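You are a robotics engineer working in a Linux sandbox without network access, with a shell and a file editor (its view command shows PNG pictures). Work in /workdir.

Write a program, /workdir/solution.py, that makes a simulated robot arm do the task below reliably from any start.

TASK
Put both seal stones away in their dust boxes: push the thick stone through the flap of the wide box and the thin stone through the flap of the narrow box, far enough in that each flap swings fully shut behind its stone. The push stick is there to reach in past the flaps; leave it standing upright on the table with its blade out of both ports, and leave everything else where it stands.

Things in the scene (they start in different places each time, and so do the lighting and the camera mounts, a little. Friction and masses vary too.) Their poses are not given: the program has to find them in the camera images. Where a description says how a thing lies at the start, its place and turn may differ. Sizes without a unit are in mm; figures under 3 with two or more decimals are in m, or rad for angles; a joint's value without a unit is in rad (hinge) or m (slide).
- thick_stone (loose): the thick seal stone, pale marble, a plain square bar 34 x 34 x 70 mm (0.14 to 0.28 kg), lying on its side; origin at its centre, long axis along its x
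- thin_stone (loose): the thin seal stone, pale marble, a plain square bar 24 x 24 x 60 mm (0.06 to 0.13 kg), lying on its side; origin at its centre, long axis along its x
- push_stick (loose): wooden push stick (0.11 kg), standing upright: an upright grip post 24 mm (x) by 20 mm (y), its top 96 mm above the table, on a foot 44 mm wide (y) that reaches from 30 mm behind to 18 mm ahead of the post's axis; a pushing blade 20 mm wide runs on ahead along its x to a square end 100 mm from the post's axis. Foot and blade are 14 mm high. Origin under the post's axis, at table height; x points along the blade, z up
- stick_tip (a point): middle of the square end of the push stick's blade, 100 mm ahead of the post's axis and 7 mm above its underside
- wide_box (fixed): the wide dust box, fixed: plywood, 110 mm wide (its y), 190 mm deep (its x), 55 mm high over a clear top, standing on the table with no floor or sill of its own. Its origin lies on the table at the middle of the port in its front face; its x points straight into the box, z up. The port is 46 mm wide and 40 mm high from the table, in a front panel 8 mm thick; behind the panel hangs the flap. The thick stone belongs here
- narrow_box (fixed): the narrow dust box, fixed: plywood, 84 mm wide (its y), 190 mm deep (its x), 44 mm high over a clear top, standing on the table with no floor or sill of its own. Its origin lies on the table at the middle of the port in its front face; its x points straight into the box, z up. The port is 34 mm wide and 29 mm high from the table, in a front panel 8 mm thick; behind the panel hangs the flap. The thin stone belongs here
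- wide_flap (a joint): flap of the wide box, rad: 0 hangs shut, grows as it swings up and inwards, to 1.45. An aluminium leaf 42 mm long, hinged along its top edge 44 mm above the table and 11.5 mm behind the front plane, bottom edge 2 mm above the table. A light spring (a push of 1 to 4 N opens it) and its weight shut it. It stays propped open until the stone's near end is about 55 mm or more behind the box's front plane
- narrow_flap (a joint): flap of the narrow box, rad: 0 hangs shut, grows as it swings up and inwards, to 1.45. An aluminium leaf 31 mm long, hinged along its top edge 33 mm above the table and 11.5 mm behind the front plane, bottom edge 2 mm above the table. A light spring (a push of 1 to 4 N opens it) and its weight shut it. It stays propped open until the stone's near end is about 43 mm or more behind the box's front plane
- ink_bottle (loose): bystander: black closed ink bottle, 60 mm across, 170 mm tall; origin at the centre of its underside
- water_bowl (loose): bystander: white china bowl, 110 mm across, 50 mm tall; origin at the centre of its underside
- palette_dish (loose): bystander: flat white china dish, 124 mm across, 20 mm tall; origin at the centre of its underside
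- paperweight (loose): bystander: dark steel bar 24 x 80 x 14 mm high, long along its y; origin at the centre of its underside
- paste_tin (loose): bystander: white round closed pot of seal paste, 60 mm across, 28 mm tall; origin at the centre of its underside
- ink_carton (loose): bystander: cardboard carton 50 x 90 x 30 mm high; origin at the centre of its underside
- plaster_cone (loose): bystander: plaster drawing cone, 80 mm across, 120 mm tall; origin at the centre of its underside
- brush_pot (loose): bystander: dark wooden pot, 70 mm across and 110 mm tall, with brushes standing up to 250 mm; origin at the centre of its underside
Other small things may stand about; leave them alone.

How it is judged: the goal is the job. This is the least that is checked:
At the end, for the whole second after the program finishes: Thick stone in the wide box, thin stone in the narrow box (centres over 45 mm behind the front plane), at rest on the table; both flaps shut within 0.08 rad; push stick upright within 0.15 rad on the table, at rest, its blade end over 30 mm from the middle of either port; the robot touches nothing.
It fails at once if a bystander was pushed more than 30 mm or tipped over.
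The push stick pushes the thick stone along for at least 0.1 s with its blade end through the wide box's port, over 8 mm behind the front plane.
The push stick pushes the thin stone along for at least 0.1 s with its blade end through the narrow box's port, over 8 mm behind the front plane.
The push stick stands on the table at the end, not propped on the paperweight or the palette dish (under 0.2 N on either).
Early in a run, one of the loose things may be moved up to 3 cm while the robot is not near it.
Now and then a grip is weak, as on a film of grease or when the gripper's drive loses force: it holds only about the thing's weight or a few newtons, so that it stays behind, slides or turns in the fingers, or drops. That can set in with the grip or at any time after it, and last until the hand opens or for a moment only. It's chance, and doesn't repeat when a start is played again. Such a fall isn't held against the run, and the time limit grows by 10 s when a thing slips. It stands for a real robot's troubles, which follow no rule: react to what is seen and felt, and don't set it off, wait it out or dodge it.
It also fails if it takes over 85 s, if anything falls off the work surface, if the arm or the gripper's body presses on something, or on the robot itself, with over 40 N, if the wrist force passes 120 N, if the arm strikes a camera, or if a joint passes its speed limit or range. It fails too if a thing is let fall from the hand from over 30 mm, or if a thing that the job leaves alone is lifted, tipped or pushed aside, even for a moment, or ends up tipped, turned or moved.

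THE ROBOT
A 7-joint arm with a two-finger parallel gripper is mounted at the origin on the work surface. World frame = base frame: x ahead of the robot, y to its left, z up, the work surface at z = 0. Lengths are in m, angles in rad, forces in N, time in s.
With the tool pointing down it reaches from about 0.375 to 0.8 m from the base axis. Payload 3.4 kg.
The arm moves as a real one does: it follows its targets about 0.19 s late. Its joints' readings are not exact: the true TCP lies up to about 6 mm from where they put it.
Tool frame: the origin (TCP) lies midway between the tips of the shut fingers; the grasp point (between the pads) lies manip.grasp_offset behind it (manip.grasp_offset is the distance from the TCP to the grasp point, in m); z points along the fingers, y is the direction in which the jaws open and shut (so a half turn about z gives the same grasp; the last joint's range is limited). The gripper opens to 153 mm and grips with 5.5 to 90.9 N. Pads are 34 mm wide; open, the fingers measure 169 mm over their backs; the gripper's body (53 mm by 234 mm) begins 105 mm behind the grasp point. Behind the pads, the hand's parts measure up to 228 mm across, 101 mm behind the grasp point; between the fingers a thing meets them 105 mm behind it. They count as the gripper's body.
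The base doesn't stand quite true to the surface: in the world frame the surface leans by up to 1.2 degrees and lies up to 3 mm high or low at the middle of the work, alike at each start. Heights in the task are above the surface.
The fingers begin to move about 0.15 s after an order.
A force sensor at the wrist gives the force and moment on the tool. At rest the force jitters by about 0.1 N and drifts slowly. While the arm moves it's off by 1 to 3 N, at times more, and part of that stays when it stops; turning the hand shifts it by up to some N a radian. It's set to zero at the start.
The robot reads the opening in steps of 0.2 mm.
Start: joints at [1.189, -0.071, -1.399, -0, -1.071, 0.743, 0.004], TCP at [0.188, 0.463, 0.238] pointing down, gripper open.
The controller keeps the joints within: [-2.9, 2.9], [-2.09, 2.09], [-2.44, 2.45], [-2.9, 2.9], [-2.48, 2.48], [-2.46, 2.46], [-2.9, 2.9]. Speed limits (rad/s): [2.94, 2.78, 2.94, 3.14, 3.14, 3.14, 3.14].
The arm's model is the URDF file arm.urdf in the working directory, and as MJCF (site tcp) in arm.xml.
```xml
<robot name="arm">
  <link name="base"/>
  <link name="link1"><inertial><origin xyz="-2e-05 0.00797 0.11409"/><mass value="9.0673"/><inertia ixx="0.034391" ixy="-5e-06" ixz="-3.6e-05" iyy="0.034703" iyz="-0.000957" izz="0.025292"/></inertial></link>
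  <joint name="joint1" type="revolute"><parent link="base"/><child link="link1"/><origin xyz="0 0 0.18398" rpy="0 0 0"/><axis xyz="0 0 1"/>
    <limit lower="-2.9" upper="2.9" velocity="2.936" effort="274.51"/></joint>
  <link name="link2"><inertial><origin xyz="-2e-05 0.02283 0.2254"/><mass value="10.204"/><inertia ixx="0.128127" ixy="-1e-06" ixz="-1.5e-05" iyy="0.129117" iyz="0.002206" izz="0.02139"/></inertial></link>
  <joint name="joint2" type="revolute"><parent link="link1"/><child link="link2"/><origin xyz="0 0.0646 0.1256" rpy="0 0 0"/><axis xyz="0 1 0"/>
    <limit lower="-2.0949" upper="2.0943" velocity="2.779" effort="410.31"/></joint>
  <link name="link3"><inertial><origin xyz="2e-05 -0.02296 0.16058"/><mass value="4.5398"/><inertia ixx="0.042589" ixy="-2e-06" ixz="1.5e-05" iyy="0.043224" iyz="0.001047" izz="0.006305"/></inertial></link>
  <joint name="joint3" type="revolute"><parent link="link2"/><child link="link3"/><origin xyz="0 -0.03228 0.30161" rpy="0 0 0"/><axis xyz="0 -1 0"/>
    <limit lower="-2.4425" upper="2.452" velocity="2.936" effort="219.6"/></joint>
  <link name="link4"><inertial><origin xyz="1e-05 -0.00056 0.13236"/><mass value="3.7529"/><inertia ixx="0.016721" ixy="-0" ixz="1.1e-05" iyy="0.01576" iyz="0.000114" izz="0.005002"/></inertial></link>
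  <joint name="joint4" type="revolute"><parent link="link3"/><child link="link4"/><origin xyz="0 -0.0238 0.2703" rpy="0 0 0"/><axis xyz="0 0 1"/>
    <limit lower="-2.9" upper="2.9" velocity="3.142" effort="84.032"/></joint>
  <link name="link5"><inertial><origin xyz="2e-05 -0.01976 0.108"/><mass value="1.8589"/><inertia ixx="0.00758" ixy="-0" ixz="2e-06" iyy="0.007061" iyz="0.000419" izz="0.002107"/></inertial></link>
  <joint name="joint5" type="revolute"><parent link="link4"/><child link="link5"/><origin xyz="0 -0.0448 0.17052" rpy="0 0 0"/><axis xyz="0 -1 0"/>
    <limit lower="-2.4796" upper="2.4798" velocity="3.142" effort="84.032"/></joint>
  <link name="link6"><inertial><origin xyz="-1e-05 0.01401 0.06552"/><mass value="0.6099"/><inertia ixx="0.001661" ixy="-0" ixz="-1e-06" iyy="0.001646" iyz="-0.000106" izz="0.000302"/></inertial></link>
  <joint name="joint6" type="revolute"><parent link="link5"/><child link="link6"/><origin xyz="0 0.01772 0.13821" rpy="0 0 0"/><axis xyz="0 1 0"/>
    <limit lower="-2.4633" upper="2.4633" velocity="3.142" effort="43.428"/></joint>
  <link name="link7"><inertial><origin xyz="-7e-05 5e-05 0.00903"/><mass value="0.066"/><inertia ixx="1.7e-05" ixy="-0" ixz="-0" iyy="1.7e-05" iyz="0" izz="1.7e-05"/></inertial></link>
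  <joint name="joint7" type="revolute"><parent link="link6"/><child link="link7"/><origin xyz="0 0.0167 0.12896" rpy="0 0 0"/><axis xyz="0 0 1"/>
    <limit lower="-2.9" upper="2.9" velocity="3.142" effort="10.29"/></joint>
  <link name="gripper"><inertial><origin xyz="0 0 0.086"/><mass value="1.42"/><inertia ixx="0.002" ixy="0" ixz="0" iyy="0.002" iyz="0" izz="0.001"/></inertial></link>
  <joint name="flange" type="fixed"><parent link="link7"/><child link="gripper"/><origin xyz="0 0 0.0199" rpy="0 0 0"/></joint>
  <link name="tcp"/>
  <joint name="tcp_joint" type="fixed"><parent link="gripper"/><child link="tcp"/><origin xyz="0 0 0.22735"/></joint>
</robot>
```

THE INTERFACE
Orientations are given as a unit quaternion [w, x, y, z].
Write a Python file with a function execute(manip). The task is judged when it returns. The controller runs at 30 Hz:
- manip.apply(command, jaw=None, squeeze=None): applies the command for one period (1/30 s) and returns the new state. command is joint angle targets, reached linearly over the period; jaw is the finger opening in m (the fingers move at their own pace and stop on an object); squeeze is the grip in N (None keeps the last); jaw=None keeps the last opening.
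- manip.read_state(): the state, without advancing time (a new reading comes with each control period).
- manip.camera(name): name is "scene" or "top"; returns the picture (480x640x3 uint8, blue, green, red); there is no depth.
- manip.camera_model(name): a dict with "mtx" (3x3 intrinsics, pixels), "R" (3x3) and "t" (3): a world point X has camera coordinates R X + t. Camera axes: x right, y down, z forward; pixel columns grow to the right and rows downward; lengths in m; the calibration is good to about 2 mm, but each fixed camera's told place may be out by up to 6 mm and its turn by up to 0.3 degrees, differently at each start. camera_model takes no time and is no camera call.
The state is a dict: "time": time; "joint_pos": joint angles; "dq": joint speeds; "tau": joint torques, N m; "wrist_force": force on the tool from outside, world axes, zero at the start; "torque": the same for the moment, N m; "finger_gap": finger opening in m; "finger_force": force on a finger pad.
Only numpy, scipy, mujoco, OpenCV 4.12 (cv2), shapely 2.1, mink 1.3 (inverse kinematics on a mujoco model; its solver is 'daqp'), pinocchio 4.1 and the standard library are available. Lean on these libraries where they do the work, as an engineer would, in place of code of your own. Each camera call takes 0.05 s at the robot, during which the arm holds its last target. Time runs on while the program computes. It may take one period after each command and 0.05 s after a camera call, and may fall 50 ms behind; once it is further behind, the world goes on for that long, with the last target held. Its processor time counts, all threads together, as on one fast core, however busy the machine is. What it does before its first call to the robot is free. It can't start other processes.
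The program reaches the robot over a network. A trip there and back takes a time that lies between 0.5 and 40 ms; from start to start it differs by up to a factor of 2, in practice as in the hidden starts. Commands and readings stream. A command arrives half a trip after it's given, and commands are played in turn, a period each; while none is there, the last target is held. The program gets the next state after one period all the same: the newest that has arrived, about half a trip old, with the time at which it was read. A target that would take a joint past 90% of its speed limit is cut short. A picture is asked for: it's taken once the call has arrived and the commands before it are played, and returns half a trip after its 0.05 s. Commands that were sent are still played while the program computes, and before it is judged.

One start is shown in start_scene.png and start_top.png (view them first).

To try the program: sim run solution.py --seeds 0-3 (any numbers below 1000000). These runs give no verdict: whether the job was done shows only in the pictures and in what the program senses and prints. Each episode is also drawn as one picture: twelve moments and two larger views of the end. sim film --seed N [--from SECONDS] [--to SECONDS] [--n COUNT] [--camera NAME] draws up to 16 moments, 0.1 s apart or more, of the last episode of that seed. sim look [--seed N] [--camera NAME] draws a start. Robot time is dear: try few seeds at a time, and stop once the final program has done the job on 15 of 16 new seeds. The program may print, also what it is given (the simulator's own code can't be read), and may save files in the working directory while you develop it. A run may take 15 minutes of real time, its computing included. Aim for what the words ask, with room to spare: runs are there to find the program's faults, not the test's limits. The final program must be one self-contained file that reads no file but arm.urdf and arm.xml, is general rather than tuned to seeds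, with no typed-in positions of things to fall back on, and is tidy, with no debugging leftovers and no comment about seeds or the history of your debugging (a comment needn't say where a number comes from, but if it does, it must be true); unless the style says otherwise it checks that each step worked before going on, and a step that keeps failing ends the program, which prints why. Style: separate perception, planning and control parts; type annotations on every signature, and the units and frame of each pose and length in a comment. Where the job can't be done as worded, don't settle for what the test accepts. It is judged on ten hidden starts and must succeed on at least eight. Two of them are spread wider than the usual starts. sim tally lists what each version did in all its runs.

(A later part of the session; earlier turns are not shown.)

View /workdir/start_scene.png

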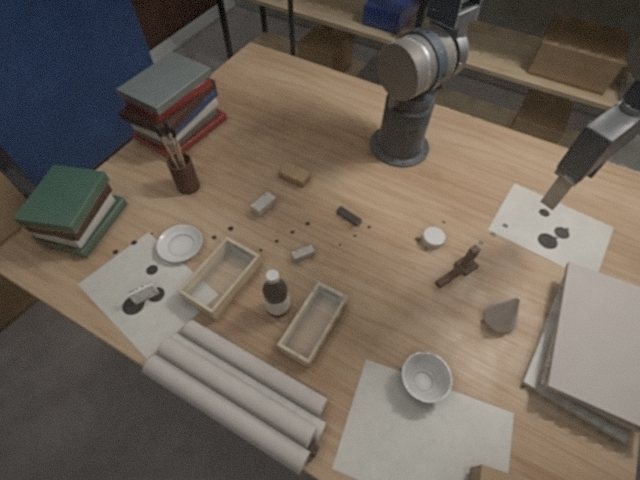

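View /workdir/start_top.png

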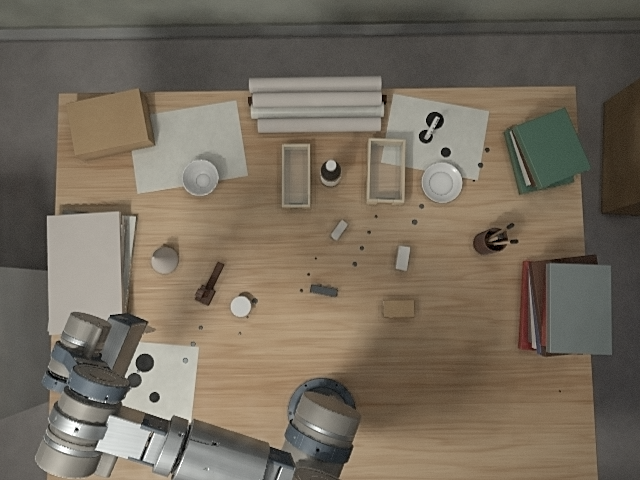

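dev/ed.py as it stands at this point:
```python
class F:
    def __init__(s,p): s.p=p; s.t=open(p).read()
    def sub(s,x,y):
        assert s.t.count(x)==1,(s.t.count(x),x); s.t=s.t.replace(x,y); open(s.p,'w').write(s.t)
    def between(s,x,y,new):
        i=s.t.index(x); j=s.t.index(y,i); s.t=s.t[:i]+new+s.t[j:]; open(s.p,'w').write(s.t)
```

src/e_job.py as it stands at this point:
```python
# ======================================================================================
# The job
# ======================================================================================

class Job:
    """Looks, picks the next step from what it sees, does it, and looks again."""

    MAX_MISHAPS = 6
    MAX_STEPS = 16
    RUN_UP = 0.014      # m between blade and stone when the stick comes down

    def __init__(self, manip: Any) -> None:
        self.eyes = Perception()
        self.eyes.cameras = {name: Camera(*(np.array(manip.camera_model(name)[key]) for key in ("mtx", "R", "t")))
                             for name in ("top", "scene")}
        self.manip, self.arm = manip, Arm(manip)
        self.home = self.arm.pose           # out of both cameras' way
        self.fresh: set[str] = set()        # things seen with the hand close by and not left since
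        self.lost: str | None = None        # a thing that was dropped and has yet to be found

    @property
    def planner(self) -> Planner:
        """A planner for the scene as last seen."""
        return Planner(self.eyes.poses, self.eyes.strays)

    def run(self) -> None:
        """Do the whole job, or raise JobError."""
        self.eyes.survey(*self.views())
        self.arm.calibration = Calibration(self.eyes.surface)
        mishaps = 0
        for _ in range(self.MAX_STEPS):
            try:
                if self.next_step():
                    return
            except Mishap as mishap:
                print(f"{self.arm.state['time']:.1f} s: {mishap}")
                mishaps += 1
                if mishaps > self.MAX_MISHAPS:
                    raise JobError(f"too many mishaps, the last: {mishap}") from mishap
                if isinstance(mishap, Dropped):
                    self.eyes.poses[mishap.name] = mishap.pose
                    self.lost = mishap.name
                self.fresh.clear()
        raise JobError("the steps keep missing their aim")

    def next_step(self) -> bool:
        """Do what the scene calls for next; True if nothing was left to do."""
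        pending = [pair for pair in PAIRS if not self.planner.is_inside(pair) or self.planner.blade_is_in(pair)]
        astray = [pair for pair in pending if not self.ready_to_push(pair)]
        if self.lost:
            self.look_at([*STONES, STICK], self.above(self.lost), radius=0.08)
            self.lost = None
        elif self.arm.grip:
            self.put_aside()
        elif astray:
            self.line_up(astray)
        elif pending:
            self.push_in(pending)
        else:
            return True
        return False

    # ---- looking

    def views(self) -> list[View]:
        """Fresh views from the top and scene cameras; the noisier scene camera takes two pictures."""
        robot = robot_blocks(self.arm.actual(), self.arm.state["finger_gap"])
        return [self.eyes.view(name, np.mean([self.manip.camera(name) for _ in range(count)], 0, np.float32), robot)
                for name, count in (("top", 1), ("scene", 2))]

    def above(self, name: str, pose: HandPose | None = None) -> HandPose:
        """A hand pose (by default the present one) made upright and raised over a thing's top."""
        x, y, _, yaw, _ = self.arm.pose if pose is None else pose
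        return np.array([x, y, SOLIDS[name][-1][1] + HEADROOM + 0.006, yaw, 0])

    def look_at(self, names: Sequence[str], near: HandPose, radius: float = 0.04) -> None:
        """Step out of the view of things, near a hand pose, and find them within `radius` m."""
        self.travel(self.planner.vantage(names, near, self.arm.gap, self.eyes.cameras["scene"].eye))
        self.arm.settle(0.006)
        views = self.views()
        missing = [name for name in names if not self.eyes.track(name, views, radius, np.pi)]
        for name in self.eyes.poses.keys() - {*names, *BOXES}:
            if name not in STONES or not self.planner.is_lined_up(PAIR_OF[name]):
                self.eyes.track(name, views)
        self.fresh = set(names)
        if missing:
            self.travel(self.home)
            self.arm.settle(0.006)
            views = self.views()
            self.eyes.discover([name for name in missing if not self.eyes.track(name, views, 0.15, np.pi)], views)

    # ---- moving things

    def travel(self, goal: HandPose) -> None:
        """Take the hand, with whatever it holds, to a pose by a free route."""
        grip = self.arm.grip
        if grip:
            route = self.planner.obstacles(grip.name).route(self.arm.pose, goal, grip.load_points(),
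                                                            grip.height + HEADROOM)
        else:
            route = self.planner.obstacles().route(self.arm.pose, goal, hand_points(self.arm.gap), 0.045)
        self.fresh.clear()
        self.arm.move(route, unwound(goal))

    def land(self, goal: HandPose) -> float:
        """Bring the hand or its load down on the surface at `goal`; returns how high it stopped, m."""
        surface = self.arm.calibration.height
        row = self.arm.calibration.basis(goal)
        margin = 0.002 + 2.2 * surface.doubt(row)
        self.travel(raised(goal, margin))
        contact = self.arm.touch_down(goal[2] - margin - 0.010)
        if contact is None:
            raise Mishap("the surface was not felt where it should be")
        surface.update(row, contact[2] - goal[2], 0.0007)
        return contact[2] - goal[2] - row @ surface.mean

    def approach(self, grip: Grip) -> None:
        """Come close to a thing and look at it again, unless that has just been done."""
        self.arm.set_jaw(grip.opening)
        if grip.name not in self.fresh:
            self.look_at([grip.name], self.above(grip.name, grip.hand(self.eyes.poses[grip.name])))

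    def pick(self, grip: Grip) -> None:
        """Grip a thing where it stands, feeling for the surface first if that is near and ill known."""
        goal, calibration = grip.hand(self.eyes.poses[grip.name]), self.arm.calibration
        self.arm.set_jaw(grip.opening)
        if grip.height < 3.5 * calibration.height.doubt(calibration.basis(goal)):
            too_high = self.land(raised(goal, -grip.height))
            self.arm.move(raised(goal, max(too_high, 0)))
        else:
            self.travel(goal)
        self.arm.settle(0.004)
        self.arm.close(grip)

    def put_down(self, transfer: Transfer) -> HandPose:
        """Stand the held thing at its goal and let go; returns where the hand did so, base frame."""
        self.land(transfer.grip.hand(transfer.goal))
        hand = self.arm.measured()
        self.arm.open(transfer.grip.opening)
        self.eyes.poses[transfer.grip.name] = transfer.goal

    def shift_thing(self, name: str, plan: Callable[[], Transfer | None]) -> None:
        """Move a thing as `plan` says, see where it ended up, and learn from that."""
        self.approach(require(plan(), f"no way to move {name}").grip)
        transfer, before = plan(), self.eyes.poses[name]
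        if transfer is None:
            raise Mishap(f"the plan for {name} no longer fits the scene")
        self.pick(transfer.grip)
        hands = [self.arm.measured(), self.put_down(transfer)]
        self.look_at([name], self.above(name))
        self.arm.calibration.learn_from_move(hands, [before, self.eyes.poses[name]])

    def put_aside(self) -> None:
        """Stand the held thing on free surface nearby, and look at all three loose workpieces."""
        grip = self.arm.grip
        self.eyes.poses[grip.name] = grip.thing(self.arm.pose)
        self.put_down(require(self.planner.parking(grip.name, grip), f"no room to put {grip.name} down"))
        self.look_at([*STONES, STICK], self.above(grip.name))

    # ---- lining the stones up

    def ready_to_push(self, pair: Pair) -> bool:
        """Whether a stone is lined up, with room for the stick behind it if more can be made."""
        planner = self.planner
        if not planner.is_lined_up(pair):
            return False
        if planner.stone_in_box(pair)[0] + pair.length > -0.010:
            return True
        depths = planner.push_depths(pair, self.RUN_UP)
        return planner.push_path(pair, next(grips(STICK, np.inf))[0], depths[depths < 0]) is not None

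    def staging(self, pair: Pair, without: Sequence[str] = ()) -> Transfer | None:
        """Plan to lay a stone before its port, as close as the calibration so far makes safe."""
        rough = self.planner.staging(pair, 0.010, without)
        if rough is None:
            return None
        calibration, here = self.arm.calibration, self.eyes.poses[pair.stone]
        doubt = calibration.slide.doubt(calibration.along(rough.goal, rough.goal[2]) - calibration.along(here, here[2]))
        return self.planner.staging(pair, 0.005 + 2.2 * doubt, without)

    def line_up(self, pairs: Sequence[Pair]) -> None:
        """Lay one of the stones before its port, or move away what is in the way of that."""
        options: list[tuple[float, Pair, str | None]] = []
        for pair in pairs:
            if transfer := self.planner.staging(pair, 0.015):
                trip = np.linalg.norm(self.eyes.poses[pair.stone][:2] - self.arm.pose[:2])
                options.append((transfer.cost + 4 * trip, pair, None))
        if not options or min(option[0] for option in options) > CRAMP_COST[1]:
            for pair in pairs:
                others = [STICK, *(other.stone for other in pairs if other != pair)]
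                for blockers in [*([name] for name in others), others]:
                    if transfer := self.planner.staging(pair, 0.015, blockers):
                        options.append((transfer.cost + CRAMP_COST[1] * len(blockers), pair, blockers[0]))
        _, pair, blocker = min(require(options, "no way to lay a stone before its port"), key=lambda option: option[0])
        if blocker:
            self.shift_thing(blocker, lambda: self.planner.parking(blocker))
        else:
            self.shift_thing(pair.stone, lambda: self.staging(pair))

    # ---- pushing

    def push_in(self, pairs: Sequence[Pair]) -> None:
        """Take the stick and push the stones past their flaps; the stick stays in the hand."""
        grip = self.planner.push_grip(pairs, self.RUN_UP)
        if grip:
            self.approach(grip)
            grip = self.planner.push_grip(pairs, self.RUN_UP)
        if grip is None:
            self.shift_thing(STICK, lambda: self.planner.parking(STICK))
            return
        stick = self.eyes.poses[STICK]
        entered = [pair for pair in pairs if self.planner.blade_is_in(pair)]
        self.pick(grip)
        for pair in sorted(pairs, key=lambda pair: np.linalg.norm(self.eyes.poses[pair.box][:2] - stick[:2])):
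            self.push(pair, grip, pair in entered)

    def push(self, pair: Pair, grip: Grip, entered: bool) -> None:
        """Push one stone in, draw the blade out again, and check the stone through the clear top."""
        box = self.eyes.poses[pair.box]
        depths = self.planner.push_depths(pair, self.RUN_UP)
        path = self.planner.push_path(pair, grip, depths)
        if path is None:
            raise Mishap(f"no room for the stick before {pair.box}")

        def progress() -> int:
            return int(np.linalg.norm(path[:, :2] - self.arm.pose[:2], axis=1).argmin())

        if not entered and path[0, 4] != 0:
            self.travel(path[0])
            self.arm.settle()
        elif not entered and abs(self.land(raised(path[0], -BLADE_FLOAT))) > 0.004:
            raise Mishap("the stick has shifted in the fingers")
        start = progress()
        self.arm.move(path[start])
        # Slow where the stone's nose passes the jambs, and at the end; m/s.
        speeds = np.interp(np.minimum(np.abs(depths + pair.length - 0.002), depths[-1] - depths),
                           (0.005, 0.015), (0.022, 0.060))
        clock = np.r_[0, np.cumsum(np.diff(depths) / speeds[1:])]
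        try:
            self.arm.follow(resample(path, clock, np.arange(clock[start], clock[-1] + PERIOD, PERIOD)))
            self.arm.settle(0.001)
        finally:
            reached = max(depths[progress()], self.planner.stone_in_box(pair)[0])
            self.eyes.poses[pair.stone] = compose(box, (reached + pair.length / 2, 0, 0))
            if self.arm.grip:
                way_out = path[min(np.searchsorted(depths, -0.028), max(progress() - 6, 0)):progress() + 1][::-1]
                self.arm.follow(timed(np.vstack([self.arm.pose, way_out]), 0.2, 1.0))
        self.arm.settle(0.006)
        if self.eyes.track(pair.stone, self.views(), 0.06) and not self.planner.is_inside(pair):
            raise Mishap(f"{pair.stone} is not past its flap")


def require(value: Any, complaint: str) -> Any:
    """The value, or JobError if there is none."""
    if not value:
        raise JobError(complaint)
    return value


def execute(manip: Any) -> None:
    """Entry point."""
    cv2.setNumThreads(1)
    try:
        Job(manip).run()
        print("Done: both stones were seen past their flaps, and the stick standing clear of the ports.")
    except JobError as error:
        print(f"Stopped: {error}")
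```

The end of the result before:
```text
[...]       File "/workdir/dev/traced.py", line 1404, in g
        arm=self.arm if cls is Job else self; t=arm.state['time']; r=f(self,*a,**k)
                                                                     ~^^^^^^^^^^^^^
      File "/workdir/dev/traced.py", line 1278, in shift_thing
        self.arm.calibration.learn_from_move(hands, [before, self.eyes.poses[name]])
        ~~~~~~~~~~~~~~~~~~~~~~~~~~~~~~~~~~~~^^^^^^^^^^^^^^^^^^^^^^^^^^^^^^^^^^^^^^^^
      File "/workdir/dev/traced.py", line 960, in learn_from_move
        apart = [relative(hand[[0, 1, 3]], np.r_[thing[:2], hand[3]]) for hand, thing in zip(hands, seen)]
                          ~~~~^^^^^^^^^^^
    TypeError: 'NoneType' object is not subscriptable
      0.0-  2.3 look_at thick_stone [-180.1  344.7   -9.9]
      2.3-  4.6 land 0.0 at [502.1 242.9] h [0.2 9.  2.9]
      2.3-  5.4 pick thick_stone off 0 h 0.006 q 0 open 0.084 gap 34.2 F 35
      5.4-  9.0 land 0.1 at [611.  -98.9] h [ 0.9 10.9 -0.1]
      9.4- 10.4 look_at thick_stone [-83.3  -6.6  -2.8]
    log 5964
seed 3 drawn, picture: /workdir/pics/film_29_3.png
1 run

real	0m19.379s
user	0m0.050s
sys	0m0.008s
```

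```bash
cd /workdir; python - <<'E'
import sys; sys.path.insert(0,'dev')
from ed import F
e=F('src/e_job.py')
if 'return hand\n' not in e.t: e.sub("        self.eyes.poses[transfer.grip.name] = transfer.goal\n","        self.eyes.poses[transfer.grip.name] = transfer.goal\n        return hand\n")
E
sh dev/mk; wc -l src/*; time sim run dev/traced.py --seeds 3
```

```text
  221 src/a_common.py
  387 src/b_perception.py
  293 src/c_planning.py
  226 src/d_control.py
  268 src/e_job.py
 1395 total
seed 3: ran (79.83 s, 1.07 s of it while the program computed)
  peaks (forces smoothed over 0.04 s; joint_speed as a share of its limit): {'wrist_N': 23.9, 'joint_speed': 0.72}
  printed:
      0.0-  2.1 look_at thick_stone [-179.7  344.6  -10. ]
      2.1-  4.4 land 0.0 at [502.5 242.9] h [0.2 9.  2.9]
      2.1-  5.2 pick thick_stone off 0 h 0.006 q 0 open 0.084 gap 34.2 F 34
      5.2-  8.6 land 0.3 at [611.  -98.9] h [ 2.6 14.9 -6.4]
      9.0-  9.9 look_at thick_stone [-83.8  -6.9  -0.4]
      0.0-  9.9 shift_thing thick_stone slide [-0.1  1.6 -5.   6.6  1.5 -0.8]
      9.9- 11.8 pick thick_stone off 0 h 0.006 q 0 open 0.084 gap 34.0 F 35
     11.8- 12.7 land 1.5 at [616.6 -98.7] h [ 3.4 18.5 -9.3]
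     13.2- 14.1 look_at thick_stone [-75.4   0.3  -1.3]
      9.9- 14.1 shift_thing thick_stone slide [-0.1  1.  -5.2  6.6  1.6 -0.9]
     14.1- 15.6 look_at thin_stone [-139.7 -543.5  -59.1]
     15.6- 18.2 land -0.5 at [ 455.3 -349.2] h [ 1.6 37.9 -1.4]
     15.6- 19.0 pick thin_stone off 0 h 0.006 q 0 open 0.074 gap 23.9 F 35
     19.0- 23.2 land -1.4 at [595.6 180. ] h [ 1.2 35.6 -3.2]
     23.6- 24.5 look_at thin_stone [-68.6   2.1   0.4]
     14.1- 24.5 shift_thing thin_stone slide [-5.3 -1.9 -7.6  5.8  4.  -3. ]
     24.5- 26.0 look_at push_stick [535.9 -11.5  44.2]
     26.0- 27.7 pick push_stick off 0 h 0.04 q 0 open 0.070 gap 20.0 F 35
     27.7- 29.4 land 3.6 at [ 467.4 -102.9] h [ 1.2 35.6 -3.2]
     27.7- 36.0 push thick_stone [68.6 -0.6 -1. ] pitch 0
     36.0- 38.1 land 5.1 at [457.8 199.1] h [ 1.2 35.6 -3.2]
    38.1 s: the stick has shifted in the fingers
    38.9 s: the hand met 25 N of resistance
     38.9- 40.6 land 5.5 at [458.5 200.4] h [ 1.2 35.6 -3.2]
     41.1- 42.1 look_at thick_stone [69.4  0.2 -1. ] thin_stone [-69.1   2.    0.4] push_stick [455.1 196.8 -98.3]
     42.1- 44.0 pick push_stick off 0 h 0.04 q 0 open 0.070 gap 20.0 F 35
     44.0- 46.1 land 3.9 at [457.3 199.2] h [ 1.2 35.6 -3.2]
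    47.2 s: the hand met 16 N of resistance
     47.2- 49.3 land 3.9 at [457.3 199.2] h [ 1.2 35.6 -3.2]
     49.7- 50.7 look_at thick_stone [69.5  0.2 -0.6] thin_stone [-68.7   2.    0.2] push_stick [455.3 198.8 -98.1]
     50.7- 52.7 pick push_stick off 0 h 0.04 q 0 open 0.070 gap 20.0 F 35
     52.7- 54.7 land 3.9 at [457.7 199.1] h [ 1.2 35.6 -3.2]
    58.7 s: the hand met 16 N of resistance
     58.7- 60.2 land 3.6 at [483.2 251.5] h [ 1.2 35.6 -3.2]
     60.7- 61.4 look_at thick_stone [69.4  0.2 -0.7] thin_stone [33.8  1.9 -0.2] push_stick [480.9 251.1  26.5]
     61.4- 63.1 pick push_stick off 0 h 0.04 q 0 open 0.070 gap 20.0 F 35
     63.1- 64.7 land 1.7 at [509.9 191.9] h [ 1.8 31.4 -1.4]
    65.3 s: the hand met 18 N of resistance
     65.3- 66.9 land 1.6 at [479.9 251.9] h [ 2.3 27.   0.2]
     67.4- 68.1 look_at thick_stone [69.3  0.2 -0.7] thin_stone [33.9  1.9 -0.3] push_stick [479.1 252.6  26.2]
     68.1- 69.9 pick push_stick off 0 h 0.04 q 0 open 0.070 gap 20.0 F 35
     69.9- 71.4 land 1.8 at [509.9 191.9] h [ 2.6 25.5  1. ]
    72.0 s: the hand met 19 N of resistance
     72.0- 73.5 land 1.7 at [479.9 251.9] h [ 2.8 22.9  1.8]
     74.0- 74.8 look_at thick_stone [69.5  0.3 -0.8] thin_stone [33.7  1.9 -0.2] push_stick [479.1 252.4  26.3]
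     74.8- 76.5 pick push_stick off 0 h 0.04 q 0 open 0.070 gap 20.0 F 35
     76.5- 78.0 land 1.8 at [509.9 191.9] h [ 3.  22.1  2.3]
    78.5 s: the hand met 18 N of resistance
    Stopped: too many mishaps, the last: the hand met 18 N of resistance
    log 5964
seed 3 drawn, picture: /workdir/pics/film_30_3.png
1 run

real	1m52.970s
user	0m0.054s
sys	0m0.004s
```

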